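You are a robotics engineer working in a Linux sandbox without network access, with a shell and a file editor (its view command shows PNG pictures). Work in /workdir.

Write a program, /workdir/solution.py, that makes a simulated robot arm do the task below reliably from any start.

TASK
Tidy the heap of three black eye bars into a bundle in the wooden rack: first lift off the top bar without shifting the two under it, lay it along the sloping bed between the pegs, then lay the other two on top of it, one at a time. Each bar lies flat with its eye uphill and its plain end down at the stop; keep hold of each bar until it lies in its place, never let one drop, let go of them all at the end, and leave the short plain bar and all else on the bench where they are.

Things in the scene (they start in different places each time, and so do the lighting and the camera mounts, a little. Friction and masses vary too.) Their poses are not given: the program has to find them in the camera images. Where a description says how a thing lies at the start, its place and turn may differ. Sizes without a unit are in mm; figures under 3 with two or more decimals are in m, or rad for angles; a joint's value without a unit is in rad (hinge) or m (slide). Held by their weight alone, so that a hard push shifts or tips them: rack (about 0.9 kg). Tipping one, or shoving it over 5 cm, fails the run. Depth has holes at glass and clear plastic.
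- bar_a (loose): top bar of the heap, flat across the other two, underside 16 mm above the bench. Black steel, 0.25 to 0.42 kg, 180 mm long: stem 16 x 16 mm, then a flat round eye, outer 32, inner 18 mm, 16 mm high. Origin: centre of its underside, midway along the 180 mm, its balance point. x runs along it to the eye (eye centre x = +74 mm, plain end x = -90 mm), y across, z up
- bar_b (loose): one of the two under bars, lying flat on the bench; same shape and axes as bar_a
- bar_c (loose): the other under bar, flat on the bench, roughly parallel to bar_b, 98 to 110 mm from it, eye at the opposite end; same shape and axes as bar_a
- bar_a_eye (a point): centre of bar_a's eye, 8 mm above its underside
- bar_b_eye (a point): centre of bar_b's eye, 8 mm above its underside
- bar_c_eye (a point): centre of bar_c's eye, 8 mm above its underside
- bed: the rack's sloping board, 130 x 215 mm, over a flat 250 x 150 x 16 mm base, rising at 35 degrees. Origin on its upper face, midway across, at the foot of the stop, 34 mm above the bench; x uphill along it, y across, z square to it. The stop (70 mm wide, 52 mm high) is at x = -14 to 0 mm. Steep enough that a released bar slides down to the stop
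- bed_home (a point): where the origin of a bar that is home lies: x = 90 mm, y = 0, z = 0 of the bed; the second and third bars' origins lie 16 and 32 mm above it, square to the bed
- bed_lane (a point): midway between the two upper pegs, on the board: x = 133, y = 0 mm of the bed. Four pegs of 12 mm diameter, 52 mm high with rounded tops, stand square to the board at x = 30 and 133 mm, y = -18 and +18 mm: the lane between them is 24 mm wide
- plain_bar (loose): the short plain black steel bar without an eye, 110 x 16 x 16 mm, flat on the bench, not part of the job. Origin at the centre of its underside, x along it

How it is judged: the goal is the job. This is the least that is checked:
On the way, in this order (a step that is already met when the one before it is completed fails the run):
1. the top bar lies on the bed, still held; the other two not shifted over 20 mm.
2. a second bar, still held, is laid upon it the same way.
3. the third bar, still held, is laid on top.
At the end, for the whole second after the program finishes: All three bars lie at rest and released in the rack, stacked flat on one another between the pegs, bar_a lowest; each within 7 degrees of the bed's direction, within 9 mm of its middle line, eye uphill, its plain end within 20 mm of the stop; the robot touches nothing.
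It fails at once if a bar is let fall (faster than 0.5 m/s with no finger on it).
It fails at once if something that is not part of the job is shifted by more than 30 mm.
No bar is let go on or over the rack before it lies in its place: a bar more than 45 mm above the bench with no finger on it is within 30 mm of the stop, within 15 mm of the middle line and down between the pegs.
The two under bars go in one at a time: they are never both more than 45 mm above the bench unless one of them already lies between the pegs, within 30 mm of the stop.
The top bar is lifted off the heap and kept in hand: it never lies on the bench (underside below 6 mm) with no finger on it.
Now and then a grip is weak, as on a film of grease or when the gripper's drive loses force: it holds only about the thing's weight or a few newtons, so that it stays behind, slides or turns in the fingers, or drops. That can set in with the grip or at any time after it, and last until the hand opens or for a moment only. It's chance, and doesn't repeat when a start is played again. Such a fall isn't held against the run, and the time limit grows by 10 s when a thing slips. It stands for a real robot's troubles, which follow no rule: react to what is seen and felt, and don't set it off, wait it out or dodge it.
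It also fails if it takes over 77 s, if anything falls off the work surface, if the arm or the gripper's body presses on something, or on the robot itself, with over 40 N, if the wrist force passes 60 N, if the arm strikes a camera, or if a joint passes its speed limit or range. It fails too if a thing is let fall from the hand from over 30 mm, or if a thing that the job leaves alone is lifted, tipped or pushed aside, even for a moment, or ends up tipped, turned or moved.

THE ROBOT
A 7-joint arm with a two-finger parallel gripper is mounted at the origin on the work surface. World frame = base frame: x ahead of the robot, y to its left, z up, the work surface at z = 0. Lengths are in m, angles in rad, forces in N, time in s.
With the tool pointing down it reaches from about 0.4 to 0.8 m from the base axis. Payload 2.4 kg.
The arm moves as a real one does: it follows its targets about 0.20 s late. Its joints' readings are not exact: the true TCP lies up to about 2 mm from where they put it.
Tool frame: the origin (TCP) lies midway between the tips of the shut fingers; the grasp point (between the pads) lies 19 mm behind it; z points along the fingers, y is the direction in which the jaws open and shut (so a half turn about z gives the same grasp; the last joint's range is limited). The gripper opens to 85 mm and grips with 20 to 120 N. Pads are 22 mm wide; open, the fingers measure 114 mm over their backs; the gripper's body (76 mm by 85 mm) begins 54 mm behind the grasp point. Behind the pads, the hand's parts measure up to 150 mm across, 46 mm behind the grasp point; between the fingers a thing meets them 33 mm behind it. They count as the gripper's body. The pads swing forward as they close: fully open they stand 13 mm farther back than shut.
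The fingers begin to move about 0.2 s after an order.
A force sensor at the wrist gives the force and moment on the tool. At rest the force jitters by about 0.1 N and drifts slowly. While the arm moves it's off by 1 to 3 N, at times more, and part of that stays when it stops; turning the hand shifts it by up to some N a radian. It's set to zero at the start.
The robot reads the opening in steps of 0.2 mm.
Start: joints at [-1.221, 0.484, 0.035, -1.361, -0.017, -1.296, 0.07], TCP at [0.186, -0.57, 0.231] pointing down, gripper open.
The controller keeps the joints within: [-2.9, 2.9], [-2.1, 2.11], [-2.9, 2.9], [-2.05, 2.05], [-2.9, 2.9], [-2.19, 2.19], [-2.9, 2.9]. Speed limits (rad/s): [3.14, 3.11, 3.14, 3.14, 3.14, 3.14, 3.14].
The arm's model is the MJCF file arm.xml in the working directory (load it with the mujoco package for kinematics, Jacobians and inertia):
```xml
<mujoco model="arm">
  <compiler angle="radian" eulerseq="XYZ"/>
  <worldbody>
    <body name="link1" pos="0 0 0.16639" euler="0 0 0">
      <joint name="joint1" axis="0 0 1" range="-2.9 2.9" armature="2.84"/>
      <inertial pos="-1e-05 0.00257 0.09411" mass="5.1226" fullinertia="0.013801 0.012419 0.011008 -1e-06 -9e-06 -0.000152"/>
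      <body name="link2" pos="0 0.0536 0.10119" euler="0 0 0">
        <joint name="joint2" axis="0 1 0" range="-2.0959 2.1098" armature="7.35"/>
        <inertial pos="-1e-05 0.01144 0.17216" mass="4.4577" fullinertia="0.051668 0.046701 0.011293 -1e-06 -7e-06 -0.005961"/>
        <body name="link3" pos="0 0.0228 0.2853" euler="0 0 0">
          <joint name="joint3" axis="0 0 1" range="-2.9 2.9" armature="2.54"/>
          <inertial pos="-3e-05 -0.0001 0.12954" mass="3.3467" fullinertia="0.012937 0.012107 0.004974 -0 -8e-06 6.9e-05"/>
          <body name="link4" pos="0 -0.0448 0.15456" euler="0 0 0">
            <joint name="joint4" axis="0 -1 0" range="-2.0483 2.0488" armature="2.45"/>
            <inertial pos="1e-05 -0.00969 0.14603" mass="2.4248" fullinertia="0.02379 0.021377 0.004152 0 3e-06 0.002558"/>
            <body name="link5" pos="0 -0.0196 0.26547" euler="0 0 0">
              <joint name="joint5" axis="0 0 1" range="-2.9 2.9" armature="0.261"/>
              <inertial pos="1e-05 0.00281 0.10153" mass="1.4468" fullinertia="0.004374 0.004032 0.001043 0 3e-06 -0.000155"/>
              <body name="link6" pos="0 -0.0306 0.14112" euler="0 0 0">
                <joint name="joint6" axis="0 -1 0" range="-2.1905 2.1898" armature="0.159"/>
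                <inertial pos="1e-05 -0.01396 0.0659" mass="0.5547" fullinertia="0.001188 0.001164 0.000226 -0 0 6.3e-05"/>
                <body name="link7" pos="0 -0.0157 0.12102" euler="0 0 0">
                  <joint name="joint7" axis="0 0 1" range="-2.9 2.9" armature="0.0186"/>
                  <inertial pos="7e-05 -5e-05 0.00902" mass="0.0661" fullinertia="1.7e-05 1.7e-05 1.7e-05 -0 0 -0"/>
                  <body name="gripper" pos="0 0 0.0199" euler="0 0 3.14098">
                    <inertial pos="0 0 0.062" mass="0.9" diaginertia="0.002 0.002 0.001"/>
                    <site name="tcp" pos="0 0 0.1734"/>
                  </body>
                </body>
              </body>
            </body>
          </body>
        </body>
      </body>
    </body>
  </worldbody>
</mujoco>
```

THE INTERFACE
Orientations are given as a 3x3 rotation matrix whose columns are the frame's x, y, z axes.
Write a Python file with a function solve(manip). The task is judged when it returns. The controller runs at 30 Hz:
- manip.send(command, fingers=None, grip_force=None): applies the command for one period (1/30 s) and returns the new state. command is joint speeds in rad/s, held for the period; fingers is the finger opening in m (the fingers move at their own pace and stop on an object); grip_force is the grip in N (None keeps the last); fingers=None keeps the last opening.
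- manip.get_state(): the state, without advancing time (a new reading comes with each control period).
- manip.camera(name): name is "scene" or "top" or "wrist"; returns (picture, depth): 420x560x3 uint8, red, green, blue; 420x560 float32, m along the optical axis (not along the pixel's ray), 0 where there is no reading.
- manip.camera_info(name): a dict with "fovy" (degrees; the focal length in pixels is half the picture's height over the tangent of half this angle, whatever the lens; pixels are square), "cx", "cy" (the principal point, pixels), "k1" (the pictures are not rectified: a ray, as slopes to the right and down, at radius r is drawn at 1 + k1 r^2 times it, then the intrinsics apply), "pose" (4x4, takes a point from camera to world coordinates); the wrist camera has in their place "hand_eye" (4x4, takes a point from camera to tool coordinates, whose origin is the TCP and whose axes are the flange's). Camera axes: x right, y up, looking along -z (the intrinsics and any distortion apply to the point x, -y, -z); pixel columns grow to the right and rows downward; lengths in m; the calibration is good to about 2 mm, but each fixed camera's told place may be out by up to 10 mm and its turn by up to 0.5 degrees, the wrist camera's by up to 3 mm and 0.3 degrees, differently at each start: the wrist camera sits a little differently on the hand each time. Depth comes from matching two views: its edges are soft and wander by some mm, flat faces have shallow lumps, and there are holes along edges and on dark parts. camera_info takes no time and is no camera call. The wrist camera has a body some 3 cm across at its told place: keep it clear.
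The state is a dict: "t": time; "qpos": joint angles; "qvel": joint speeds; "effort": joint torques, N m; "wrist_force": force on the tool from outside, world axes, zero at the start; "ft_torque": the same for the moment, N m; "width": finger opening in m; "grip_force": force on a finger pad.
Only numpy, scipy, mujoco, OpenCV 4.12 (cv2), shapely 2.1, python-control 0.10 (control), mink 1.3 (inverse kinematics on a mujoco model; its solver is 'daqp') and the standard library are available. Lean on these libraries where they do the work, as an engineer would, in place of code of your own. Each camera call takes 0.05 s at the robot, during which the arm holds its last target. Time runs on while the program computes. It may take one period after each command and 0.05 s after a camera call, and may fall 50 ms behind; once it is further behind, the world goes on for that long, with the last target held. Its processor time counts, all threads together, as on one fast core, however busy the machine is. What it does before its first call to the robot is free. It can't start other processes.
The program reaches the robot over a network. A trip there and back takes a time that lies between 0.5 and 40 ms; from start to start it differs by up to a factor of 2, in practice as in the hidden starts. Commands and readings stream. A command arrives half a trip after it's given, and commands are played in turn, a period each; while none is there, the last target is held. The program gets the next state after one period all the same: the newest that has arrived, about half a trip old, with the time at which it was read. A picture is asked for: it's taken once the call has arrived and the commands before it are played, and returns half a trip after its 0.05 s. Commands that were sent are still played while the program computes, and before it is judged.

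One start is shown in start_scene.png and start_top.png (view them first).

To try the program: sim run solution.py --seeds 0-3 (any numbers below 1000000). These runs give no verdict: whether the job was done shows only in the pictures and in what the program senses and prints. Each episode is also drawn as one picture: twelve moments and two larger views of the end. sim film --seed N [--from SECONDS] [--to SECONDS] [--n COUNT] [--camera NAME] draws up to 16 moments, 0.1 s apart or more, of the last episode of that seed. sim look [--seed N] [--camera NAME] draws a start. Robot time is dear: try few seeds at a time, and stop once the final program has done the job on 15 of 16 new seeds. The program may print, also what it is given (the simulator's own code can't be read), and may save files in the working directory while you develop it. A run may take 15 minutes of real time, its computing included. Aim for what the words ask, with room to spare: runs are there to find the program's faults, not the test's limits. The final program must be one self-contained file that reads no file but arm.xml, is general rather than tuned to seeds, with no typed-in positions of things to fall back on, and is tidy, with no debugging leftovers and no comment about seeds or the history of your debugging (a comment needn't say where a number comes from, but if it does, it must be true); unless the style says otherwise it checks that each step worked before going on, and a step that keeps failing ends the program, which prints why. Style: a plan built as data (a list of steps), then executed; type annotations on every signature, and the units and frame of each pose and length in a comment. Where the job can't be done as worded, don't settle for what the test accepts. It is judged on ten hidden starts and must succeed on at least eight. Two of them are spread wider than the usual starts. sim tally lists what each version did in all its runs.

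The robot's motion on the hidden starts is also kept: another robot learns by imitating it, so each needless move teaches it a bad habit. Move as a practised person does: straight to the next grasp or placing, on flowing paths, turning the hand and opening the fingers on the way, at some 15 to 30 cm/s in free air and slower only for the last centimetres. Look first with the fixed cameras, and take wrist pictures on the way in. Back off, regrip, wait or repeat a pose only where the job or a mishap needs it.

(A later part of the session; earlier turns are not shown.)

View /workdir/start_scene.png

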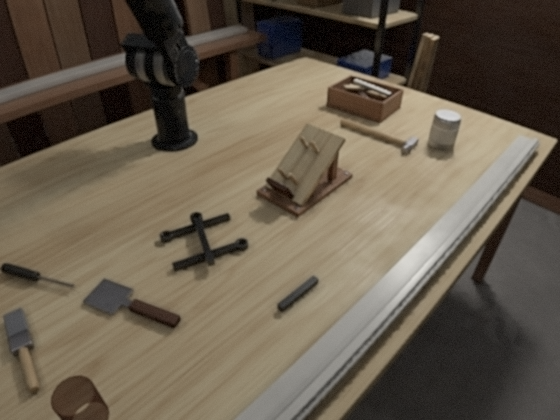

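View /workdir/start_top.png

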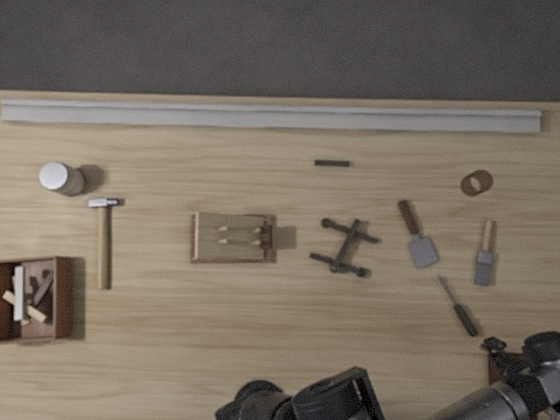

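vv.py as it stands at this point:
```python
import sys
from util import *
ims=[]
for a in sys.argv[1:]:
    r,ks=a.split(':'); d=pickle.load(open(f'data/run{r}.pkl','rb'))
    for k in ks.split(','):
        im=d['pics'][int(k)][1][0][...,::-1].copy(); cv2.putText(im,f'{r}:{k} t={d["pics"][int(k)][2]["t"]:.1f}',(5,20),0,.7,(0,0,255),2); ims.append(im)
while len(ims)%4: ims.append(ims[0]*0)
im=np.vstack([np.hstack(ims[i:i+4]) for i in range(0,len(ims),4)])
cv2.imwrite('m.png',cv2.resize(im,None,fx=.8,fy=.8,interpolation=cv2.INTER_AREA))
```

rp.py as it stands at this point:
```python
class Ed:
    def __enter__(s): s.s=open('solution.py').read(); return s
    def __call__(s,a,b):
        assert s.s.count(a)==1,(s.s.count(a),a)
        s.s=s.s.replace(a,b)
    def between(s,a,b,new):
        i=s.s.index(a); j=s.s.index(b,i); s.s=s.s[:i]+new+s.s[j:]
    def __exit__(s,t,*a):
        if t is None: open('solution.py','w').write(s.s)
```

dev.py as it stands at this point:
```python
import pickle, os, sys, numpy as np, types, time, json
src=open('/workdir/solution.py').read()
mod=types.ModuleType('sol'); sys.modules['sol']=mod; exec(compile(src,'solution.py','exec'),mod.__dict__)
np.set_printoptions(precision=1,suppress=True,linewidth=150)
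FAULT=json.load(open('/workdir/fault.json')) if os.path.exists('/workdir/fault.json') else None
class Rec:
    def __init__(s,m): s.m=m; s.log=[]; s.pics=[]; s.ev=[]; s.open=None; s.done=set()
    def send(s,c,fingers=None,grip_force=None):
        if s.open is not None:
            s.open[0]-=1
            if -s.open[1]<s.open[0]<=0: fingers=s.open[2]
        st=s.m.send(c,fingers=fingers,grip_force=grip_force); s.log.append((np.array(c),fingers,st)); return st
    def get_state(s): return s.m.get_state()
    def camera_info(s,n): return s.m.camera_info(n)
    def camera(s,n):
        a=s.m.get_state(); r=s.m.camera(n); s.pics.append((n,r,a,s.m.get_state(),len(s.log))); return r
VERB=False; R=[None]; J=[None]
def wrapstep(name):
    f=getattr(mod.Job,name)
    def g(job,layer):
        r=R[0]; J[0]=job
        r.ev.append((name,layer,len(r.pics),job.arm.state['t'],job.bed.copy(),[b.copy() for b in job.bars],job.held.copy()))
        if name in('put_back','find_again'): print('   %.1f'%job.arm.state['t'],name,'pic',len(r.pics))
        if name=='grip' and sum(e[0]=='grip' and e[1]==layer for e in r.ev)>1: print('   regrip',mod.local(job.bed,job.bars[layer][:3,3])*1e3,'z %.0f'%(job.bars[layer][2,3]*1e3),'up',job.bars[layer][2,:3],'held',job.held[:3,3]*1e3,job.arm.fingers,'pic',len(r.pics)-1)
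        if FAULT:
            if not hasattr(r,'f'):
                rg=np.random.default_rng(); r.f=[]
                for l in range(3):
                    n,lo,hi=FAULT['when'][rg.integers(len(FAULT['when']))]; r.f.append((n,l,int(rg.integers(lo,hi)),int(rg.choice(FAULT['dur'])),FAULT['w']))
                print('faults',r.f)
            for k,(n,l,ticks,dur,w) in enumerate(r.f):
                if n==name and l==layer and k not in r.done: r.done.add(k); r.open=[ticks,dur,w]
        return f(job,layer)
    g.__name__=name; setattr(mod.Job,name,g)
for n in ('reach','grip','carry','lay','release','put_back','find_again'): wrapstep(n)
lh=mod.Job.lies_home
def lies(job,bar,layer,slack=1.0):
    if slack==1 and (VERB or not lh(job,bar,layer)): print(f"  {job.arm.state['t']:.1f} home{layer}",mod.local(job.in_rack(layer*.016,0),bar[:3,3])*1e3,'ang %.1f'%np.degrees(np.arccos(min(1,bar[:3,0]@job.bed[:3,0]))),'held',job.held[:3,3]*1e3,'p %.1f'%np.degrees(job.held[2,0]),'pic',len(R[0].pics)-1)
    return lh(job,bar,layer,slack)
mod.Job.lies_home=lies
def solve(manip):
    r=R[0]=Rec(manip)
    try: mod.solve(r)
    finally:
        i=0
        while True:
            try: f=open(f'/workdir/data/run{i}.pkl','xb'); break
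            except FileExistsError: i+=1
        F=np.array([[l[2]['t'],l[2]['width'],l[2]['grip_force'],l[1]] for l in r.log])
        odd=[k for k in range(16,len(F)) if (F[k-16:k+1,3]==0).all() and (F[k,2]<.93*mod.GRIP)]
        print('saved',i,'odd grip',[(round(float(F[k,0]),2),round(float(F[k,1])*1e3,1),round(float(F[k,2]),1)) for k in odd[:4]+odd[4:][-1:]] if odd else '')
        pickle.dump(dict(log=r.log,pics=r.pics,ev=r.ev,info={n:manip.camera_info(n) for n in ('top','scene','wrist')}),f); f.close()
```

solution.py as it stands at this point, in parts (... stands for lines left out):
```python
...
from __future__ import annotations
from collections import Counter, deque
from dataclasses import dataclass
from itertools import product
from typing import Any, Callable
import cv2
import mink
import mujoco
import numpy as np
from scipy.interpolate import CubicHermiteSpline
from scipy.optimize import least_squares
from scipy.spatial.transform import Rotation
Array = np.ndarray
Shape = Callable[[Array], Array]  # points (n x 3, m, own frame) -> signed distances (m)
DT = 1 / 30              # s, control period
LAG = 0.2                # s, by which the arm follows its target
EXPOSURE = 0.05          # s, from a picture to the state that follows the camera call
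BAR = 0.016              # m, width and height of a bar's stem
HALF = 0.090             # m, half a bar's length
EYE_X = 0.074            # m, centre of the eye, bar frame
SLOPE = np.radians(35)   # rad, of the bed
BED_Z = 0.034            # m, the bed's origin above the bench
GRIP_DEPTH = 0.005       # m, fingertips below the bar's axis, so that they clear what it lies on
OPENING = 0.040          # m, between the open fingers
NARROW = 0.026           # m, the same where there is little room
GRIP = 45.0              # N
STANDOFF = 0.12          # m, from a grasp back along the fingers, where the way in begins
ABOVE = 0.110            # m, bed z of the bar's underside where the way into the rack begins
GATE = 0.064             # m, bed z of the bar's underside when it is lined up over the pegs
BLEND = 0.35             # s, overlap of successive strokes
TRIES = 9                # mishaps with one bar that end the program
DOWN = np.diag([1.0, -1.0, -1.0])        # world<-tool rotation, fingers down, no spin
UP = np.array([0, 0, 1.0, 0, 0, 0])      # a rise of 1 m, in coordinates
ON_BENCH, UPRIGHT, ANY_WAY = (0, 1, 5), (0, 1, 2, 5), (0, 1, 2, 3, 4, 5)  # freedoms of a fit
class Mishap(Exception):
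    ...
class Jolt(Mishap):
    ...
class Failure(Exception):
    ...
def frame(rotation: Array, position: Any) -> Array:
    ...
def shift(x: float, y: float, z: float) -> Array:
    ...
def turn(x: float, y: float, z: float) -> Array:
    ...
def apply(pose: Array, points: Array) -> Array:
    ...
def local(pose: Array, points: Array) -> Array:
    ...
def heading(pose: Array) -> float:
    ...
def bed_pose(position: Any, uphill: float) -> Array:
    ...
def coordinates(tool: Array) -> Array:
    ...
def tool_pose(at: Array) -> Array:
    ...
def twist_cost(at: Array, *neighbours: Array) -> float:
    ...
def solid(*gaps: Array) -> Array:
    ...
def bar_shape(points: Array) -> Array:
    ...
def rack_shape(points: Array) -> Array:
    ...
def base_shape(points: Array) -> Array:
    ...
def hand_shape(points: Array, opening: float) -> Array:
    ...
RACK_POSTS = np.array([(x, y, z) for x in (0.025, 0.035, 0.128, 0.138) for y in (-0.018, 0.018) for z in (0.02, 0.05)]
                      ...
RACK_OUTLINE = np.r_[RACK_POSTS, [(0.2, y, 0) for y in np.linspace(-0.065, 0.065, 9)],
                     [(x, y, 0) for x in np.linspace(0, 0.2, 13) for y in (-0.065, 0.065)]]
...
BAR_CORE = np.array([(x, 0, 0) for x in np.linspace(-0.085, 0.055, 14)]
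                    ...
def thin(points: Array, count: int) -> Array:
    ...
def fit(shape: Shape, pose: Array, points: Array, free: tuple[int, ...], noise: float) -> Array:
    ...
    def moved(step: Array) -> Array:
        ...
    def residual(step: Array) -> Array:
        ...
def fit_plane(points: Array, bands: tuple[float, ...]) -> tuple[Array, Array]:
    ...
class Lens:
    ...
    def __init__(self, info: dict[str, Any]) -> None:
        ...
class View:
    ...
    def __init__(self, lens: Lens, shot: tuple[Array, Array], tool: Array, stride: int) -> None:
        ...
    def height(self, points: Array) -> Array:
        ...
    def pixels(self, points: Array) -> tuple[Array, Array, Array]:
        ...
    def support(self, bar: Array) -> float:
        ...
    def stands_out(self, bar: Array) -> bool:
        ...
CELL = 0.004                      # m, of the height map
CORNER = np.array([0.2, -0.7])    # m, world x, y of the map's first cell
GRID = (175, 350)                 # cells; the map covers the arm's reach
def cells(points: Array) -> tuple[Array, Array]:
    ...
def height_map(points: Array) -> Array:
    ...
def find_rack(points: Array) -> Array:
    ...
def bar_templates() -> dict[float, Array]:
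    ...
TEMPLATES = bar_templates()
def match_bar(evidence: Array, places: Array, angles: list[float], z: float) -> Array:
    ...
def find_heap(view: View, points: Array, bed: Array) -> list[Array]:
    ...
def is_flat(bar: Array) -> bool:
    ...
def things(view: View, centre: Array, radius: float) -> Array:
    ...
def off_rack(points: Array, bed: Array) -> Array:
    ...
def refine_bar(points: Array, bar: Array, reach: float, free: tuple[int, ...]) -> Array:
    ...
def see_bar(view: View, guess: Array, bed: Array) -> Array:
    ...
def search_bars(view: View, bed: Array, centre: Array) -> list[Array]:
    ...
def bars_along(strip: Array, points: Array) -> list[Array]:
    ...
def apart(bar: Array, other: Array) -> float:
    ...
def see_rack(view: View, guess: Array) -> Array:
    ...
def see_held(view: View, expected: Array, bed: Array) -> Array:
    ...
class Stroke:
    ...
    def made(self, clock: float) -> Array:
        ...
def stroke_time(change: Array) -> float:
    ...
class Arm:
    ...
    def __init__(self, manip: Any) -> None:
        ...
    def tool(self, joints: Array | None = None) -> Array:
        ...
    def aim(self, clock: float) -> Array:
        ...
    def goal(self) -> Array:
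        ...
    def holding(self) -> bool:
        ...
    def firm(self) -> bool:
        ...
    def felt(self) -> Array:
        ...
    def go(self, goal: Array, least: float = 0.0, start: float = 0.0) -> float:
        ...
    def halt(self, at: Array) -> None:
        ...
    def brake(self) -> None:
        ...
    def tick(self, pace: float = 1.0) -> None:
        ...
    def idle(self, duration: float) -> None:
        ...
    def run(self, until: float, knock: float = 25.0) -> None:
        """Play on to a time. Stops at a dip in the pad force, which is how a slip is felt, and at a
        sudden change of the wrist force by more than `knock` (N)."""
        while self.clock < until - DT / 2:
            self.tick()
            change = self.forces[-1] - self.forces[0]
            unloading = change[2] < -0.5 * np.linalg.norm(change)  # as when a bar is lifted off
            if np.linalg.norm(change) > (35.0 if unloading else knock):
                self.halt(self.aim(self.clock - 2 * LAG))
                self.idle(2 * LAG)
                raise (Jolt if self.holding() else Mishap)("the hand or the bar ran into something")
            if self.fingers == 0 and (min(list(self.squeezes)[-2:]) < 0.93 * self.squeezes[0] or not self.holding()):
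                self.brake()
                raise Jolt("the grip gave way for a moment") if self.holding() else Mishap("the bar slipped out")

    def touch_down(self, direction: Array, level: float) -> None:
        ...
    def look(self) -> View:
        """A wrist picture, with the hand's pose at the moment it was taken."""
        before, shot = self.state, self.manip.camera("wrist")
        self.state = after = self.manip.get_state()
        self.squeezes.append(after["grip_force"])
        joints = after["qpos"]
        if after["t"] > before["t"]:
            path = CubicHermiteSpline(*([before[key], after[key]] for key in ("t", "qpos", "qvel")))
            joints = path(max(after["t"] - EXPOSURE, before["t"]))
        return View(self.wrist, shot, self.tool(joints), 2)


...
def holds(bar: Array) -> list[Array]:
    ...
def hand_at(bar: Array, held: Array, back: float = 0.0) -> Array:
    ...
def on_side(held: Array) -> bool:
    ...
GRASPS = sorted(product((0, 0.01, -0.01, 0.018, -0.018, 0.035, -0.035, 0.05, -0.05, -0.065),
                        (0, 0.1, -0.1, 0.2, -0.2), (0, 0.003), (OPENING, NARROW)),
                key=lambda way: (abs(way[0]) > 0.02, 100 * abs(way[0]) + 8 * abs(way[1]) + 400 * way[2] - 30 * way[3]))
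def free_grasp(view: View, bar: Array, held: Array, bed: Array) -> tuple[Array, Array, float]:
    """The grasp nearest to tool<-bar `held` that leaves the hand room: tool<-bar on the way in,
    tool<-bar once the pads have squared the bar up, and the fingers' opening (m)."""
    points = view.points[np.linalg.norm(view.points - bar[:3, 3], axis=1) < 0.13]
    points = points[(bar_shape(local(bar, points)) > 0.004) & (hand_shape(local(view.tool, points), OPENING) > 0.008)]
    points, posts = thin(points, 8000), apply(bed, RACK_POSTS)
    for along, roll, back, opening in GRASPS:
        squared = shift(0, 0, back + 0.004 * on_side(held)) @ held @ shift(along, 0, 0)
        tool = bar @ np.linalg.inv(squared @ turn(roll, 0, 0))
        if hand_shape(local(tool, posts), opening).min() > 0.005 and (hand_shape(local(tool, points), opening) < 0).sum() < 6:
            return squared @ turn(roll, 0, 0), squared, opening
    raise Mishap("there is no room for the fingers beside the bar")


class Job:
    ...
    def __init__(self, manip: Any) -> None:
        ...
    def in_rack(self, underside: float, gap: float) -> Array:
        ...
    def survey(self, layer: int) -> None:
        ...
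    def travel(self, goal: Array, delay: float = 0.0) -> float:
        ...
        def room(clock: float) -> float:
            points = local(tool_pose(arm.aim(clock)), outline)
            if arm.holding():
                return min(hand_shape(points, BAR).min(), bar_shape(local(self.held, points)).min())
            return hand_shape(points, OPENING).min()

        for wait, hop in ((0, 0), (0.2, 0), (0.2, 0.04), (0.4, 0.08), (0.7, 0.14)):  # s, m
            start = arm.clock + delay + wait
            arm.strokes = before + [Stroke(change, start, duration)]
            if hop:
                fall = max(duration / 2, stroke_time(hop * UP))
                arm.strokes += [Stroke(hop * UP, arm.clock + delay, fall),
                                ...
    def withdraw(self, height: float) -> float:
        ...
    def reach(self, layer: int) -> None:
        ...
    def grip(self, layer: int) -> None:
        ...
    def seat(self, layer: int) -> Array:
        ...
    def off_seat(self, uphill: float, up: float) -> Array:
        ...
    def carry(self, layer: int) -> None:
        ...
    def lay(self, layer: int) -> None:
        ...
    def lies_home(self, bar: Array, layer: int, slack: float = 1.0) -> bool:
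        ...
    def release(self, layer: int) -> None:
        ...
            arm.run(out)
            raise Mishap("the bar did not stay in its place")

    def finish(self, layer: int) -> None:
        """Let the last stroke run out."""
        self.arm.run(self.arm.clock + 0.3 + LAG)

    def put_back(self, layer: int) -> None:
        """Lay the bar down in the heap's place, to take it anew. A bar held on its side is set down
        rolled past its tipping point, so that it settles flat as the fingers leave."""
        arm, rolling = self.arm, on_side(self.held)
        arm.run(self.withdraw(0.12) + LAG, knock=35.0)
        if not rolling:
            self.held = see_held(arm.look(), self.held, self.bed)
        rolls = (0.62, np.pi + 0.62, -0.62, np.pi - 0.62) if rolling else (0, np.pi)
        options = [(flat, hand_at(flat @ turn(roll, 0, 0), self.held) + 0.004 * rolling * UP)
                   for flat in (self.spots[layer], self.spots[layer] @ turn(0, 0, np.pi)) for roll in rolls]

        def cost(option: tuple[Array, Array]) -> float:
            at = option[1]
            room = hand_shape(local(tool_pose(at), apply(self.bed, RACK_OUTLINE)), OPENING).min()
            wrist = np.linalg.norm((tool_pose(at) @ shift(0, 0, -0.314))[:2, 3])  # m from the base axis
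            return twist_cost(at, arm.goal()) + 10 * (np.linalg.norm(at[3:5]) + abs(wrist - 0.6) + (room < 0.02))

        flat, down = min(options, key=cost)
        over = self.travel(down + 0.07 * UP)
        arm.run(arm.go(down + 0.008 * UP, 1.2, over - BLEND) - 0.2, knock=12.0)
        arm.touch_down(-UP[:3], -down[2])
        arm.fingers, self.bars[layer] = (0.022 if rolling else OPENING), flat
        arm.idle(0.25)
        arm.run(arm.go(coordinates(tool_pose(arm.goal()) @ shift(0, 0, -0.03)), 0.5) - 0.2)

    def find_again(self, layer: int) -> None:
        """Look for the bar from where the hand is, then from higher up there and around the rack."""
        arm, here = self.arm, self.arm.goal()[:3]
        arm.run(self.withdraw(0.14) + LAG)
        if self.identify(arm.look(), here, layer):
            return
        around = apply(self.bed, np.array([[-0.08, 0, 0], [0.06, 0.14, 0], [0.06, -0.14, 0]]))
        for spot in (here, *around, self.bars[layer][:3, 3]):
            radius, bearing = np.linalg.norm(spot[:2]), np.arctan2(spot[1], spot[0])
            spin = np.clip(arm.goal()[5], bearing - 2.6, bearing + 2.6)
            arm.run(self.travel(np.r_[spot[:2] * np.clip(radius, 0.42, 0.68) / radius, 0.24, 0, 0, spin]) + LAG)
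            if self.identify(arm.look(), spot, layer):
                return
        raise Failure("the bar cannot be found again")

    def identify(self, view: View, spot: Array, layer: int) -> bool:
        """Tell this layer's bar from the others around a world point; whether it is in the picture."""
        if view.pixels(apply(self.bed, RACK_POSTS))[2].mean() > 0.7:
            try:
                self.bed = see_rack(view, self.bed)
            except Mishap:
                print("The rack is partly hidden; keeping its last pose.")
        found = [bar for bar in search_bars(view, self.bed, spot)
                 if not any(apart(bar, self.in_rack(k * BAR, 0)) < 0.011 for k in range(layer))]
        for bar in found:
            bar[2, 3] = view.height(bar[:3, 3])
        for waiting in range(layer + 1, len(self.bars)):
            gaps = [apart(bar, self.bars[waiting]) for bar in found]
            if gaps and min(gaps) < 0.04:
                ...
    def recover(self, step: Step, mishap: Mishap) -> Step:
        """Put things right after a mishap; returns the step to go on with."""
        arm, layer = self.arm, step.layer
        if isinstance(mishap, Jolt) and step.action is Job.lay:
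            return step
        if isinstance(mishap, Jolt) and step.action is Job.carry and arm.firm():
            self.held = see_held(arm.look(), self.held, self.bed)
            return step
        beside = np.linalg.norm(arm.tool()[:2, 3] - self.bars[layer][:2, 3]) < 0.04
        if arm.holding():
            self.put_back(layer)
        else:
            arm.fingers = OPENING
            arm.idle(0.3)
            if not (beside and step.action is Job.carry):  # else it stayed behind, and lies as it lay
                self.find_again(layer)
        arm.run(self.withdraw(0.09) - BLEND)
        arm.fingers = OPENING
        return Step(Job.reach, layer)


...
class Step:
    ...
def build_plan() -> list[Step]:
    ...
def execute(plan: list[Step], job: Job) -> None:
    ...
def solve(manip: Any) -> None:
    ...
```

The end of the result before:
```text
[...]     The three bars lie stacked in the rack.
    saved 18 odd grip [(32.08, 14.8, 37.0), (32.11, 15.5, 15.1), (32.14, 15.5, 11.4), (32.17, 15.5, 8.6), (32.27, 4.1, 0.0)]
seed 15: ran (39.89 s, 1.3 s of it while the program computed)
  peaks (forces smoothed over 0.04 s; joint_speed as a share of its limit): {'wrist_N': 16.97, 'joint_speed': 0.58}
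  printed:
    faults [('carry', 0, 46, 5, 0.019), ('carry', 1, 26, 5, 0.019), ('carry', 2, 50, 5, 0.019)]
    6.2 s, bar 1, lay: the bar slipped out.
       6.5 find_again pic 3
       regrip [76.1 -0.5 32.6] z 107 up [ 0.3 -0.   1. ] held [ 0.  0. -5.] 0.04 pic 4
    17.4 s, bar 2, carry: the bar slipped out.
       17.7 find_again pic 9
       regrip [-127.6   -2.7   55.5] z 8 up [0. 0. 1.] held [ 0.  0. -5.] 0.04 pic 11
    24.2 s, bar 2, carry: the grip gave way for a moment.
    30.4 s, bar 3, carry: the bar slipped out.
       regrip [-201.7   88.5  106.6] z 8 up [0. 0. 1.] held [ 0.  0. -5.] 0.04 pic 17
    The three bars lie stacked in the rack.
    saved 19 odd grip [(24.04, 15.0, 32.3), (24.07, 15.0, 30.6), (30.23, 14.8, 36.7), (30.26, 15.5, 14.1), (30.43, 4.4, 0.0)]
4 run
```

```bash
cd /workdir; cat > lg.py <<'E'
import pickle,numpy as np,sys
np.set_printoptions(precision=2,suppress=True,linewidth=200)
for x in sys.argv[1:]:
    i,a,b=x.split(':'); d=pickle.load(open(f'data/run{i}.pkl','rb')); print(i)
    for c,f,s in d['log']:
        if float(a)<s['t']<float(b): print('  %.2f w%.1f g%.1f'%(s['t'],s['width']*1e3,s['grip_force']),s['wrist_force'],s['ft_torque'])
E
python lg.py 17:16.45:17.0 18:12.55:13.1 20:25.4:26.9; python vv.py 20:12,13,14,15; sim film --seed 12 --from 25.4 --to 27.4 --n 12 --camera wrist
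```

```text
17
  16.48 w22.5 g0.0 [ 1.83 -2.3  -0.13] [-0.06  0.    0.07]
  16.51 w17.7 g3.5 [1.21 3.25 4.54] [1.17 0.06 0.04]
  16.54 w14.8 g45.6 [-0.49 -1.54 13.08] [0.4  0.39 0.08]
  16.57 w14.8 g46.2 [-0.95 -3.77 14.99] [-0.19  0.56  0.09]
  16.61 w14.8 g46.5 [-0.94 -3.03 16.26] [-0.04  0.55  0.08]
  16.64 w14.8 g46.5 [-0.76 -2.32 16.83] [0.13 0.55 0.09]
  16.68 w14.8 g45.9 [-0.41 -2.94 13.31] [-0.07  0.5   0.08]
  16.71 w14.8 g44.1 [ 0.96 -4.01  3.14] [-0.38  0.26  0.07]
  16.74 w14.8 g43.2 [ 2.42 -2.64 -4.7 ] [-0.15 -0.05  0.1 ]
  16.77 w14.8 g43.2 [ 2.65 -2.81 -4.5 ] [-0.18 -0.12  0.07]
  16.81 w14.8 g43.2 [ 2.32 -2.18 -5.54] [-0.16 -0.05  0.07]
  16.84 w14.8 g43.2 [ 0.99 -2.25 -5.09] [-0.16 -0.06  0.09]
  16.88 w14.8 g43.2 [ 1.55 -2.39 -5.25] [-0.13  0.01  0.08]
  16.91 w14.8 g43.2 [ 2.82 -2.66 -3.41] [-0.13  0.    0.08]
  16.94 w14.8 g43.2 [ 2.99 -3.02 -4.01] [-0.15 -0.    0.08]
  16.98 w14.8 g43.2 [ 2.51 -2.98 -4.02] [-0.14 -0.04  0.1 ]
18
  12.57 w14.5 g46.8 [ 0.93  0.91 -4.08] [-0.03 -0.04  0.01]
  12.61 w14.5 g46.8 [-0.05  0.93 -3.14] [-0.04 -0.05 -0.  ]
  12.64 w14.5 g46.8 [-0.49  0.7  -2.72] [-0.09 -0.06 -0.  ]
  12.68 w14.5 g46.8 [ 0.6   1.12 -2.27] [-0.11 -0.06 -0.01]
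  12.71 w14.5 g46.8 [ 1.2   0.66 -3.01] [-0.12 -0.04 -0.01]
  12.74 w14.5 g46.8 [ 1.27  1.48 -4.37] [-0.15 -0.05 -0.01]
  12.78 w14.5 g46.8 [ 1.24  2.64 -2.32] [-0.17 -0.05 -0.02]
  12.81 w14.5 g46.8 [ 1.4   0.1  -3.35] [-0.17 -0.07 -0.  ]
  12.84 w14.5 g46.6 [ 1.46  1.15 -2.48] [-0.19 -0.05 -0.  ]
  12.88 w14.5 g45.6 [ 1.52  1.91 -3.2 ] [-0.21 -0.04 -0.01]
  12.91 w14.5 g43.4 [-0.31  2.35 -2.68] [-0.23 -0.06 -0.01]
  12.94 w14.5 g44.6 [-0.5   1.14 -2.32] [-0.26 -0.07 -0.01]
  12.97 w14.5 g44.6 [-0.87  2.49 -2.87] [-0.3 -0.1  0. ]
  13.01 w14.5 g44.7 [-0.55  3.11 -3.1 ] [-0.26 -0.09 -0.  ]
  13.04 w14.5 g44.6 [-0.17  2.77 -4.22] [-0.32 -0.11 -0.01]
  13.07 w14.5 g44.6 [ 0.08  2.59 -3.51] [-0.32 -0.1  -0.02]
20
  25.42 w21.3 g0.2 [-2.12  3.94 20.58] [1.68 1.3  0.  ]
  25.45 w21.8 g0.0 [-3.31  1.03 20.28] [1.41 1.43 0.22]
  25.48 w21.8 g0.0 [ 0.39  0.33 20.31] [1.25 1.   0.01]
  25.52 w21.8 g0.0 [-0.16  2.33 18.2 ] [ 1.34  0.93 -0.07]
  25.55 w21.8 g0.0 [-2.12  2.2  14.89] [1.   0.89 0.1 ]
  25.58 w22.0 g0.0 [ 2.17 -1.46 -0.44] [-0.54 -0.38  0.04]
  25.62 w22.0 g0.4 [1.27 0.18 0.32] [-0.35 -0.24  0.01]
  25.65 w22.0 g0.0 [ 0.73  0.84 -0.52] [-0.42 -0.34  0.  ]
  25.68 w22.0 g0.0 [ 0.28  0.57 -0.32] [-0.42 -0.35  0.  ]
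  25.72 w22.0 g0.0 [ 0.56  0.58 -1.14] [-0.41 -0.32 -0.  ]
  25.75 w22.0 g0.0 [ 0.27  0.11 -1.49] [-0.4  -0.32 -0.  ]
  25.78 w22.0 g0.0 [ 0.46  0.56 -0.97] [-0.42 -0.33  0.01]
  25.82 w22.0 g0.0 [ 0.16  0.14 -0.98] [-0.39 -0.3   0.01]
  25.85 w22.0 g0.0 [ 0.14  0.48 -0.44] [-0.42 -0.32  0.01]
  25.88 w22.0 g0.0 [ 0.41  0.35 -1.  ] [-0.41 -0.32  0.  ]
  25.92 w22.0 g0.0 [ 0.67  0.78 -0.61] [-0.43 -0.33  0.  ]
  25.95 w22.0 g0.0 [ 0.68  0.43 -0.81] [-0.42 -0.32  0.01]
  25.98 w22.0 g0.0 [ 0.86 -0.13 -0.66] [-0.41 -0.3   0.01]
  26.02 w22.0 g0.0 [ 1.03  0.04 -0.68] [-0.4  -0.31 -0.01]
  26.05 w22.0 g0.0 [ 0.45  0.36 -1.14] [-0.4  -0.34 -0.  ]
  26.08 w22.0 g0.0 [ 1.12  0.21 -1.67] [-0.43 -0.31  0.01]
  26.12 w22.0 g0.0 [ 1.92 -0.43 -1.49] [-0.4  -0.3   0.01]
  26.15 w22.0 g0.0 [ 1.86 -0.29 -0.22] [-0.41 -0.31  0.01]
  26.18 w22.0 g0.0 [ 1.3   0.35 -0.25] [-0.39 -0.32  0.  ]
  26.22 w22.0 g0.0 [ 0.88 -0.28 -0.69] [-0.37 -0.31 -0.01]
  26.25 w22.0 g0.0 [0.29 0.78 0.24] [-0.38 -0.31 -0.  ]
  26.28 w22.0 g0.0 [ 0.66  0.79 -0.11] [-0.39 -0.3   0.  ]
  26.32 w22.0 g0.0 [ 0.8   0.99 -0.57] [-0.41 -0.3  -0.  ]
  26.35 w22.0 g0.0 [-0.12  0.37 -0.85] [-0.41 -0.33 -0.02]
  26.38 w25.7 g0.0 [ 0.07  0.44 -1.24] [-0.39 -0.31  0.01]
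  26.42 w30.2 g0.0 [ 0.58  0.35 -1.67] [-0.4  -0.27  0.01]
  26.45 w35.3 g0.0 [ 0.82  0.4  -1.2 ] [-0.39 -0.31 -0.  ]
  26.48 w39.2 g0.0 [ 0.91 -0.24 -0.45] [-0.39 -0.31  0.  ]
  26.52 w39.9 g0.0 [ 1.59  0.39 -0.87] [-0.39 -0.27  0.01]
  26.55 w39.9 g0.0 [ 1.01 -0.61 -0.82] [-0.36 -0.28 -0.01]
  26.58 w39.9 g0.0 [ 1.   -0.39  0.29] [-0.36 -0.3  -0.01]
  26.62 w39.9 g0.0 [1.19 0.13 0.21] [-0.36 -0.3   0.  ]
  26.65 w39.9 g0.0 [ 1.07 -0.38  0.41] [-0.34 -0.28 -0.01]
  26.68 w39.9 g0.0 [0.8  0.14 0.03] [-0.36 -0.28 -0.  ]
  26.72 w39.9 g0.0 [1.72 0.55 0.66] [-0.37 -0.26 -0.  ]
  26.75 w39.9 g0.0 [ 1.06  0.02 -0.94] [-0.35 -0.26  0.  ]
  26.78 w39.9 g0.0 [ 1.67 -0.48 -0.87] [-0.34 -0.27 -0.  ]
  26.82 w39.9 g0.0 [ 1.32 -0.67 -0.37] [-0.33 -0.26 -0.  ]
  26.85 w39.9 g0.0 [ 1.64 -0.69  0.07] [-0.31 -0.24 -0.01]
  26.88 w39.9 g0.0 [ 1.74 -0.67  0.1 ] [-0.31 -0.24 -0.01]
picture: /workdir/pics/part_1_12.png
```

View /workdir/pics/part_1_12.png

```bash
cd /workdir; python lg.py 20:24.8:25.45; sim film --seed 12 --from 24.8 --to 25.9 --n 12 --camera wrist
```

View /workdir/pics/part_2_12.png

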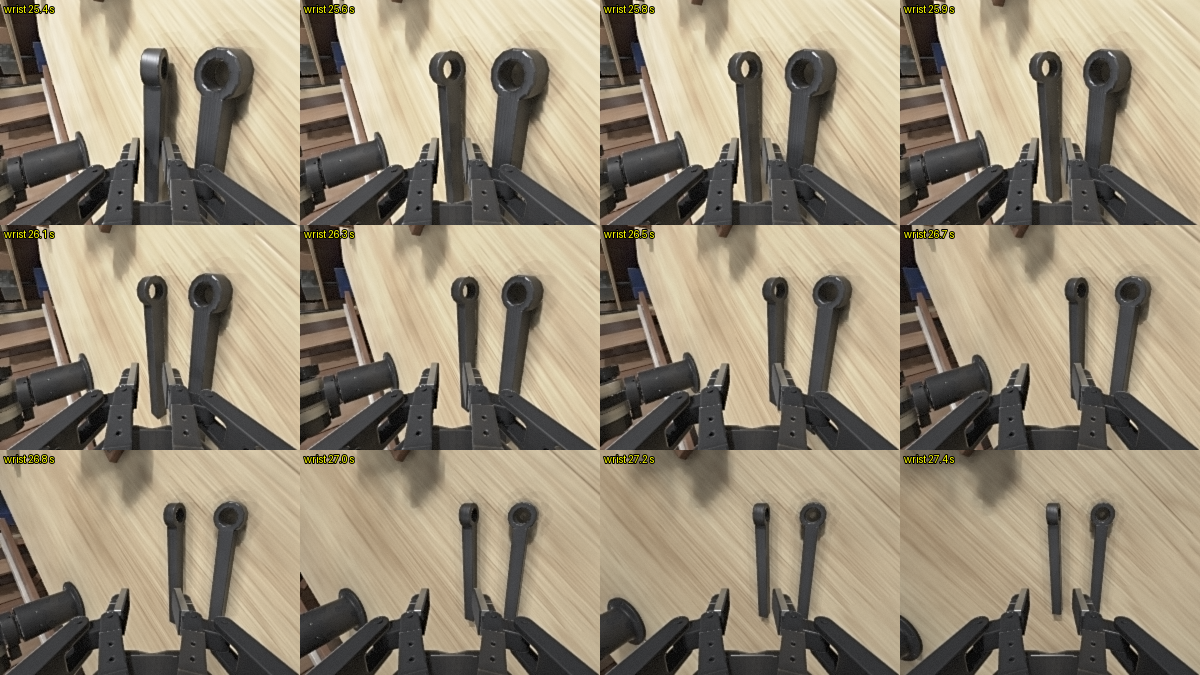

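```text
20
  24.82 w14.3 g43.7 [ 0.21  0.54 -4.52] [-0.88 -0.73  0.  ]
  24.85 w14.3 g43.7 [ 0.03  0.7  -4.84] [-0.88 -0.73  0.01]
  24.88 w14.3 g43.7 [ 0.74  0.78 -4.6 ] [-0.89 -0.71  0.01]
  24.92 w14.3 g43.7 [ 0.74  0.4  -5.17] [-0.87 -0.72 -0.  ]
  24.95 w14.3 g43.7 [ 0.89  0.88 -5.32] [-0.91 -0.72  0.02]
  24.98 w14.3 g43.7 [ 0.69  0.34 -5.69] [-0.88 -0.74  0.  ]
  25.02 w14.3 g43.7 [ 0.89 -0.2  -5.03] [-0.86 -0.72 -0.01]
  25.05 w14.3 g43.7 [ 0.72 -0.17 -4.95] [-0.87 -0.72 -0.01]
  25.08 w14.3 g43.7 [ 0.32 -0.08 -4.93] [-0.88 -0.73 -0.01]
  25.12 w14.3 g43.8 [ 0.8   0.03 -4.02] [-0.85 -0.71 -0.01]
  25.15 w14.3 g46.4 [0.99 0.13 3.17] [-0.32 -0.26 -0.03]
  25.18 w14.3 g47.3 [-0.15  1.07  3.93] [-0.13 -0.08 -0.01]
  25.22 w14.3 g47.9 [-0.49  1.32  5.18] [-0.01  0.02 -0.01]
  25.25 w14.3 g48.2 [-0.57  1.34  5.92] [ 0.04  0.07 -0.01]
  25.28 w14.3 g48.2 [-0.59  1.41  5.62] [ 0.04  0.05 -0.01]
  25.32 w14.3 g48.2 [-0.58  1.37  5.69] [ 0.06  0.05 -0.01]
  25.35 w14.3 g48.2 [-0.54  1.41  5.57] [ 0.05  0.06 -0.02]
  25.38 w17.7 g0.1 [-0.93  4.81 24.09] [ 1.8   1.36 -0.12]
  25.42 w21.3 g0.2 [-2.12  3.94 20.58] [1.68 1.3  0.  ]
picture: /workdir/pics/part_2_12.png
```

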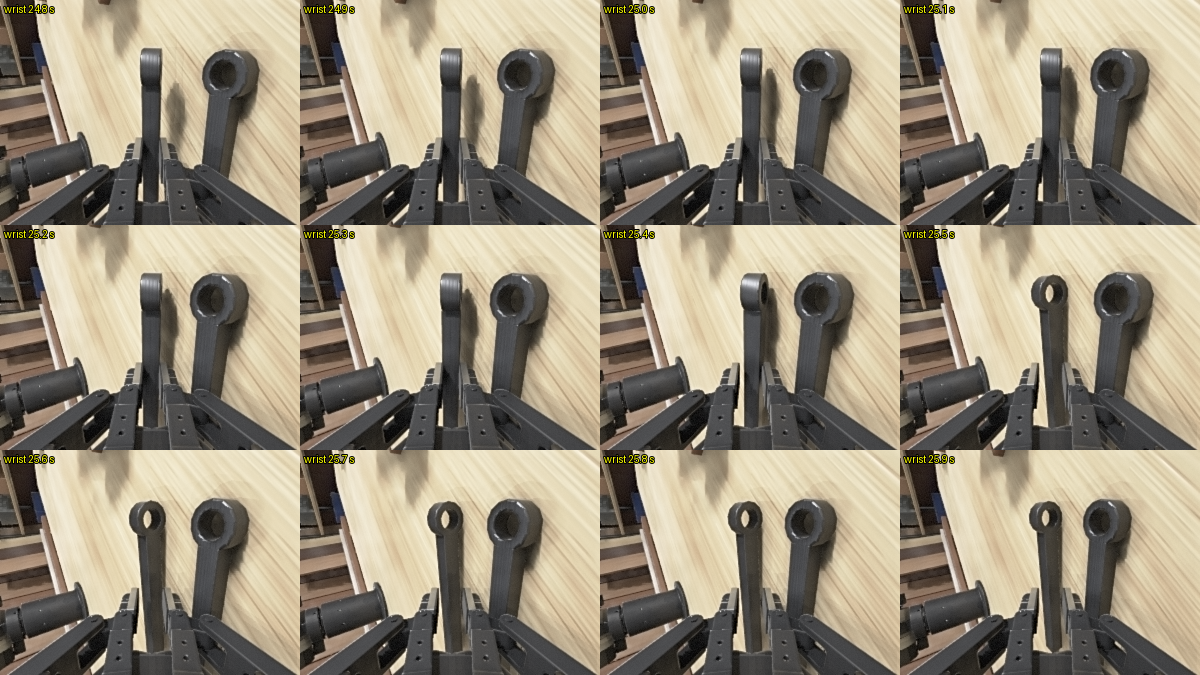

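```bash
cd /workdir; python - <<'E'
from rp import Ed
with Ed() as r:
    r("""            if self.fingers == 0 and (min(list(self.squeezes)[-2:]) < 0.93 * self.squeezes[0] or not self.holding()):
""","""            dip = min(self.squeezes[-1], self.squeezes[-2]) < 0.92 * min(self.squeezes[0], GRIP)
            if self.fingers == 0 and (dip or not self.holding()):
""")
    r("""        self.squeezes.append(after["grip_force"])
""","""        self.squeezes.append(after["grip_force"])
        self.forces.extend([after["wrist_force"]] * 6)
""")
    r("shift(0, 0, back + 0.004 * on_side(held))","shift(0, 0, back)")
    r.between("    def put_back","    def find_again",'''    def put_back(self, layer: int) -> None:
        """Lay the bar down in the heap's place, to take it anew; one held on its side goes on the bench."""
        arm, spot, rolls = self.arm, self.spots[layer], (0, np.pi)
        arm.run(self.withdraw(0.12) + LAG, knock=35.0)
        if on_side(self.held):
            spot, rolls = self.spots[1] @ shift(0, 0.012, 0.004), (np.pi / 2, -np.pi / 2)
        else:
            self.held = see_held(arm.look(), self.held, self.bed)

        def cost(bar: Array) -> float:
            at = hand_at(bar, self.held)
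            return twist_cost(at, arm.goal()) + 10 * np.linalg.norm(at[3:5])

        bar = min((spot @ turn(0, 0, spin) @ turn(roll, 0, 0) for spin in (0, np.pi) for roll in rolls), key=cost)
        down = hand_at(bar, self.held)
        over = self.travel(down + 0.07 * UP)
        arm.run(arm.go(down + 0.008 * UP, 1.2, over - BLEND) - 0.2, knock=12.0)
        arm.touch_down(-UP[:3], -down[2] - 0.004 * on_side(self.held))
        arm.fingers, self.bars[layer] = NARROW, bar @ turn(np.pi * (bar[2, 2] < -0.5), 0, 0)
        arm.idle(0.3)

    def roll_flat(self, view: View, layer: int) -> None:
        """If the bar stands on its side on the bench with room beside it, roll it over by its eye."""
        arm, bar = self.arm, self.bars[layer]
        eye = apply(bar, np.array([EYE_X, 0, 0]))
        if abs(bar[2, 2]) > 0.3 or max(eye[2], bar[2, 3]) > 0.02:
            return
        others = things(view, bar[:3, 3], 0.15)
        others = np.r_[others[bar_shape(local(bar, others)) > 0.005], apply(self.bed, RACK_OUTLINE)]
        level = shift(*bar[:2, 3], BAR / 2) @ turn(0, 0, heading(bar))
        landings = {side: level @ shift(0, side * BAR, 0) for side in (1, -1)}
        rooms = {side: np.sort(bar_shape(local(pose, others)))[10] for side, pose in landings.items()}
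        side = max(rooms, key=rooms.get)
        across = np.r_[side * level[:3, 1], 0, 0, 0]
        top = min((hand_at(level, held) for held in holds(level)), key=lambda at: twist_cost(at, arm.goal()))
        top[:3] = eye + 0.008 * across[:3] + (0, 0, BAR)
        posts = apply(self.bed, RACK_POSTS)
        if rooms[side] < 0.008 or min(hand_shape(local(tool_pose(at), posts), 0.0).min()
                                      for at in (top, top + 0.03 * across)) < 0.006:
            return
        arm.fingers = 0.001
        over = self.travel(top + 0.06 * UP)
        arm.run(arm.go(top + 0.006 * UP, 1.0, over - BLEND) - 0.2, knock=12.0)
        arm.touch_down(-UP[:3], -top[2])
        tipped = arm.go(arm.goal() + 0.028 * across, 0.9)
        arm.run(arm.go(arm.goal() - 0.007 * UP, 0.5, tipped - 0.5) + 0.1, knock=30.0)
        self.bars[layer] = landings[side]

''')
    r("def find_again(self, layer: int) -> None:","def find_again(self, layer: int) -> View:")
    r('''then from higher up there and around the rack."""''','''then from higher up there and around the rack;
        returns the picture that shows it."""''')
    r("""        if self.identify(arm.look(), here, layer):
            return
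""","""        if self.identify(view := arm.look(), here, layer):
            return view
""")
    r("""            if self.identify(arm.look(), spot, layer):
                return
""","""            if self.identify(view := arm.look(), spot, layer):
                return view
""")
    r.between("        beside = np","        arm.run(self.withdraw(0.09)",'''        if arm.holding():
            self.put_back(layer)
            known = not on_side(self.held)
        else:  # a bar that slips as the lift begins stays behind, and lies as it lay
            known = step.action is Job.carry and np.linalg.norm((arm.tool() - self.bars[layer])[:3, 3]) < 0.06
            arm.fingers = OPENING
            arm.idle(0.3)
        if not known:
            self.roll_flat(self.find_again(layer), layer)
''')
    r("""        arm.run(self.withdraw(0.14) + LAG)
""","""        out = self.withdraw(0.14)
        arm.run(out - BLEND)
        arm.fingers = OPENING
        arm.run(out + LAG)
""")
s=open('dev.py').read()
s=s.replace("for n in ('reach',","""rf=mod.Job.roll_flat
def roll(job,view,layer):
    t=job.arm.clock; b=job.bars[layer]
    try: rf(job,view,layer)
    finally:
        if abs(b[2,2])<.5: print('   on side',b[:3,3]*1e3,'rolled' if job.arm.clock>t else 'no roll',job.arm.state['t'])
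mod.Job.roll_flat=roll
for n in ('reach',""")
open('dev.py','w').write(s)
E
echo '{"when":[["carry",22,44]],"dur":[5],"w":0.019}' > fault.json; sim run dev.py --seeds 12,14,16,17 | grep -v drawn
```

```text
seed 12: ran (38.33 s, 1.0 s of it while the program computed)
  peaks (forces smoothed over 0.04 s; joint_speed as a share of its limit): {'wrist_N': 16.69, 'joint_speed': 0.68}
  printed:
    faults [('carry', 0, 41, 5, 0.019), ('carry', 1, 26, 5, 0.019), ('carry', 2, 25, 5, 0.019)]
    6.0 s, bar 1, carry: the bar slipped out.
       6.3 find_again pic 2
       regrip [-49.2  -8.4  61. ] z 56 up [0.5 0.2 0.8] held [ 0.  0. -5.] 0.04 pic 3
    17.2 s, bar 2, carry: the bar slipped out.
       17.5 find_again pic 8
    The rack is partly hidden; keeping its last pose.
       regrip [-162.3   70.4   82.4] z 8 up [0. 0. 1.] held [ 0.  0. -5.] 0.04 pic 9
    29.9 s, bar 3, carry: the bar slipped out.
       30.2 find_again pic 14
       regrip [-131.7  -10.7   58.3] z 8 up [0. 0. 1.] held [ 0.  0. -5.] 0.04 pic 15
    The three bars lie stacked in the rack.
    saved 21 odd grip 
seed 14: ran (50.12 s, 1.53 s of it while the program computed)
  peaks (forces smoothed over 0.04 s; joint_speed as a share of its limit): {'wrist_N': 14.73, 'joint_speed': 0.54}
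  printed:
    faults [('carry', 0, 41, 5, 0.019), ('carry', 1, 27, 5, 0.019), ('carry', 2, 23, 5, 0.019)]
    6.2 s, bar 1, carry: the bar slipped out.
       6.5 find_again pic 2
       on side [620.2  34.4  21.1] no roll 7.5
       regrip [-84.   91.5  43.4] z 21 up [ 0.1 -1.   0. ] held [ 0.  0. -5.] 0.04 pic 3
    10.0 s, bar 1, carry: the bar is held on its side.
       10.0 put_back pic 4
       13.7 find_again pic 4
       on side [ 510.9 -148.7   11.9] rolled 18.0667
       regrip [-207.4  255.3  115.1] z 8 up [0. 0. 1.] held [ 0.  0. -5.] 0.04 pic 5
    29.7 s, bar 2, carry: the bar slipped out.
       30.0 find_again pic 10
       regrip [-132.3  112.2   61. ] z 8 up [0. 0. 1.] held [ 0.  0. -5.] 0.04 pic 11
    40.7 s, bar 3, carry: the bar slipped out.
       41.0 find_again pic 16
       regrip [-134.6  217.9   64.1] z 8 up [0. 0. 1.] held [ 0.  0. -5.] 0.04 pic 18
    The three bars lie stacked in the rack.
    saved 23 odd grip 
seed 16: ran (40.23 s, 1.13 s of it while the program computed)
  peaks (forces smoothed over 0.04 s; joint_speed as a share of its limit): {'wrist_N': 13.09, 'joint_speed': 0.6}
  printed:
    faults [('carry', 0, 28, 5, 0.019), ('carry', 1, 31, 5, 0.019), ('carry', 2, 35, 5, 0.019)]
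    4.8 s, bar 1, carry: the bar slipped out.
       regrip [-295.3   -6.6  194.5] z 24 up [0. 0. 1.] held [ 0.  0. -5.] 0.04 pic 2
    16.9 s, bar 2, carry: the bar slipped out.
       17.2 find_again pic 7
       regrip [-119.    10.3   49. ] z 8 up [0. 0. 1.] held [ 0.  0. -5.] 0.04 pic 8
    28.8 s, bar 3, carry: the bar slipped out.
       29.1 find_again pic 13
       regrip [-160.4  -29.3   78.6] z 8 up [0. 0. 1.] held [ 0.  0. -5.] 0.04 pic 14
    32.3 s, bar 3, carry: the bar slipped out.
       regrip [-160.7  -29.    78.8] z 8 up [0. 0. 1.] held [ 0.  0. -5.] 0.04 pic 15
    The three bars lie stacked in the rack.
    saved 24 odd grip [(4.55, 14.8, 38.1), (4.58, 15.2, 20.1), (4.62, 15.2, 18.6), (4.65, 15.2, 16.2), (32.26, 4.8, 0.0)]
seed 17: ran (41.18 s, 2.86 s of it while the program computed)
  peaks (forces smoothed over 0.04 s; joint_speed as a share of its limit): {'wrist_N': 16.7, 'joint_speed': 0.64}
  printed:
    faults [('carry', 0, 24, 5, 0.019), ('carry', 1, 26, 5, 0.019), ('carry', 2, 26, 5, 0.019)]
    5.6 s, bar 1, carry: the bar slipped out.
       5.9 find_again pic 2
       regrip [-112.3   59.5   55.9] z 16 up [-0.1  0.   1. ] held [ 0.  0. -5.] 0.04 pic 3
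    17.2 s, bar 2, carry: the bar slipped out.
       17.5 find_again pic 8
       regrip [-88.2  96.6  29.1] z 8 up [0. 0. 1.] held [ 0.  0. -5.] 0.04 pic 9
    29.3 s, bar 3, carry: the bar slipped out.
       29.6 find_again pic 14
    The rack is partly hidden; keeping its last pose.
    The rack is partly hidden; keeping its last pose.
       regrip [-89.  132.8  28.7] z 8 up [0. 0. 1.] held [ 0.  0. -5.] 0.04 pic 17
    The three bars lie stacked in the rack.
    saved 22 odd grip 
4 run
```

```bash
cd /workdir; echo '{"when":[["carry",40,56],["lay",1,30]],"dur":[1,2,2,5],"w":0.018}' > fault.json; sim run dev.py --seeds 18-23 | grep -v drawn
```

```text
seed 18: ran (53.32 s, 1.8 s of it while the program computed)
  peaks (forces smoothed over 0.04 s; joint_speed as a share of its limit): {'wrist_N': 28.76, 'joint_speed': 0.49}
  printed:
    faults [('carry', 0, 45, 2, 0.018), ('lay', 1, 29, 5, 0.018), ('lay', 2, 18, 5, 0.018)]
    6.5 s, bar 1, carry: the bar slipped out.
       6.8 find_again pic 2
       on side [572.3  11.5  54.1] no roll 9.5417
       regrip [-67.7   8.   69.7] z 54 up [0.5 0.9 0.1] held [ 0.  0. -5.] 0.04 pic 4
    12.1 s, bar 1, carry: the bar is held on its side.
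       12.1 put_back pic 5
    12.6 s, bar 1, carry: the grip gave way for a moment.
       12.6 put_back pic 5
    12.8 s, bar 1, carry: the bar slipped out.
       regrip [-66.7   5.4  68.7] z 53 up [0.5 0.9 0. ] held [ 0.  0. -5.] 0.04 pic 5
    15.4 s, bar 1, carry: the bar is held on its side.
       15.4 put_back pic 6
       19.1 find_again pic 6
       on side [ 600.2 -183.9   11.9] rolled 23.45
       regrip [-247.7  -70.1  140.9] z 8 up [0. 0. 1.] held [ 0.  0. -5.] 0.04 pic 7
    36.2 s, bar 2, lay: the grip gave way for a moment.
    36.6 s, bar 2, lay: the grip gave way for a moment.
    36.9 s, bar 2, lay: the grip gave way for a moment.
    37.4 s, bar 2, lay: the bar slipped out.
       37.7 find_again pic 16
       regrip [89.7  0.2 21.9] z 106 up [ 0.6 -0.   0.8] held [ 0.  0. -5.] 0.04 pic 17
    49.4 s, bar 3, lay: the grip gave way for a moment.
    The three bars lie stacked in the rack.
    saved 29 odd grip [(12.38, 15.0, 37.4), (12.41, 15.5, 15.1), (12.44, 15.5, 12.8), (12.47, 15.5, 11.1), (37.38, 0.0, 0.0)]
seed 19: stopped at 40.37 s: the force at the wrist passed 60 N (40.37 s, 4.17 s of it while the program computed)
  peaks (forces smoothed over 0.04 s; joint_speed as a share of its limit): {'wrist_N': 60.45, 'joint_speed': 0.49}
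  printed:
    faults [('lay', 0, 23, 1, 0.018), ('carry', 1, 44, 2, 0.018), ('carry', 2, 41, 5, 0.018)]
    2.4 s, bar 1, reach: the bar is not where it was expected.
       2.7 find_again pic 2
    9.9 s, bar 1, lay: the grip gave way for a moment.
    17.7 s, bar 2, carry: the bar slipped out.
       18.0 find_again pic 9
    20.9 s, bar 2, reach: the bar is not where it was expected.
       21.2 find_again pic 12
    26.4 s, bar 2, reach: the bar is not where it was expected.
       26.7 find_again pic 16
    32.1 s, bar 2, reach: the bar is not where it was expected.
       32.4 find_again pic 20
    35.6 s, bar 2, reach: the bar is not where it was expected.
       35.9 find_again pic 22
       on side [493.2 319.1   7. ] rolled 40.3333
    saved 27 odd grip 
seed 20: ran (39.04 s, 1.18 s of it while the program computed)
  peaks (forces smoothed over 0.04 s; joint_speed as a share of its limit): {'wrist_N': 14.98, 'joint_speed': 0.58}
  printed:
    faults [('carry', 0, 53, 5, 0.018), ('lay', 1, 10, 1, 0.018), ('lay', 2, 2, 2, 0.018)]
    5.9 s, bar 1, carry: the bar slipped out.
       6.2 find_again pic 2
       regrip [-113.5   88.9   47.6] z 8 up [0. 0. 1.] held [ 0.  0. -5.] 0.04 pic 3
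    20.7 s, bar 2, lay: the grip gave way for a moment.
    30.3 s, bar 3, lay: the bar slipped out.
       30.6 find_again pic 14
       regrip [71.6 -2.5 49.4] z 117 up [ 0.5 -0.   0.9] held [ 0.  0. -5.] 0.04 pic 15
    The three bars lie stacked in the rack.
    saved 26 odd grip 
seed 21: ran (37.78 s, 1.09 s of it while the program computed)
  peaks (forces smoothed over 0.04 s; joint_speed as a share of its limit): {'wrist_N': 13.47, 'joint_speed': 0.62}
  printed:
    faults [('carry', 0, 48, 5, 0.018), ('carry', 1, 46, 1, 0.018), ('carry', 2, 41, 2, 0.018)]
    3.0 s, bar 1, reach: the bar is not where it was expected.
       3.3 find_again pic 2
    8.4 s, bar 1, carry: the bar slipped out.
       8.7 find_again pic 4
       regrip [ -75.6 -114.4   21.6] z 8 up [0. 0. 1.] held [ 0.  0. -5.] 0.04 pic 5
    20.9 s, bar 2, carry: the grip gave way for a moment.
    29.3 s, bar 3, carry: the bar slipped out.
       29.6 find_again pic 15
       regrip [-140.  -113.1   65.3] z 8 up [0. 0. 1.] held [ 0.  0. -5.] 0.04 pic 16
    The three bars lie stacked in the rack.
    saved 25 odd grip 
seed 22: ran (61.97 s, 2.63 s of it while the program computed)
  peaks (forces smoothed over 0.04 s; joint_speed as a share of its limit): {'wrist_N': 12.97, 'joint_speed': 0.65}
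  printed:
    faults [('carry', 0, 47, 2, 0.018), ('carry', 1, 54, 1, 0.018), ('carry', 2, 55, 2, 0.018)]
    6.5 s, bar 1, carry: the bar slipped out.
       6.8 find_again pic 2
       on side [647.5 -10.9  12.3] rolled 12.6333
    13.7 s, bar 1, reach: the bar is not where it was expected.
       14.0 find_again pic 5
    The rack is partly hidden; keeping its last pose.
    16.0 s, bar 1, reach: the bar is not where it was expected.
       16.3 find_again pic 7
    The rack is partly hidden; keeping its last pose.
    18.4 s, bar 1, reach: the bar is not where it was expected.
       18.7 find_again pic 9
    The rack is partly hidden; keeping its last pose.
    20.7 s, bar 1, reach: the bar is not where it was expected.
       21.0 find_again pic 11
    The rack is partly hidden; keeping its last pose.
    23.0 s, bar 1, reach: the bar is not where it was expected.
       23.3 find_again pic 13
    The rack is partly hidden; keeping its last pose.
       regrip [-166.4  -10.    86.3] z 8 up [0. 0. 1.] held [ 0.  0. -5.] 0.04 pic 14
    29.4 s, bar 1, lay: the bar is held too far askew or off its middle.
       29.4 put_back pic 16
       regrip [-232.2   75.8  153.8] z 24 up [0. 0. 1.] held [ 0.  0. -5.] 0.04 pic 17
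    46.5 s, bar 2, carry: the grip gave way for a moment.
    53.2 s, bar 3, carry: the bar slipped out.
       regrip [-271.    40.3  158.6] z 8 up [0. 0. 1.] held [ 0.  0. -5.] 0.04 pic 27
    The three bars lie stacked in the rack.
    saved 30 odd grip [(53.05, 15.0, 37.6), (53.08, 15.5, 16.5), (53.12, 15.5, 15.6), (53.15, 15.5, 14.0), (53.25, 10.6, 0.0)]
seed 23: stopped at 12.38 s: the force at the wrist passed 60 N (12.38 s, 0.38 s of it while the program computed)
  peaks (forces smoothed over 0.04 s; joint_speed as a share of its limit): {'wrist_N': 60.04, 'joint_speed': 0.56}
  printed:
    faults [('carry', 0, 44, 5, 0.018), ('lay', 1, 7, 2, 0.018), ('carry', 2, 47, 2, 0.018)]
    6.5 s, bar 1, carry: the bar slipped out.
       6.8 find_again pic 2
       on side [419.3 507.1  15.4] rolled 12.3333
    saved 28 odd grip 
6 run
```

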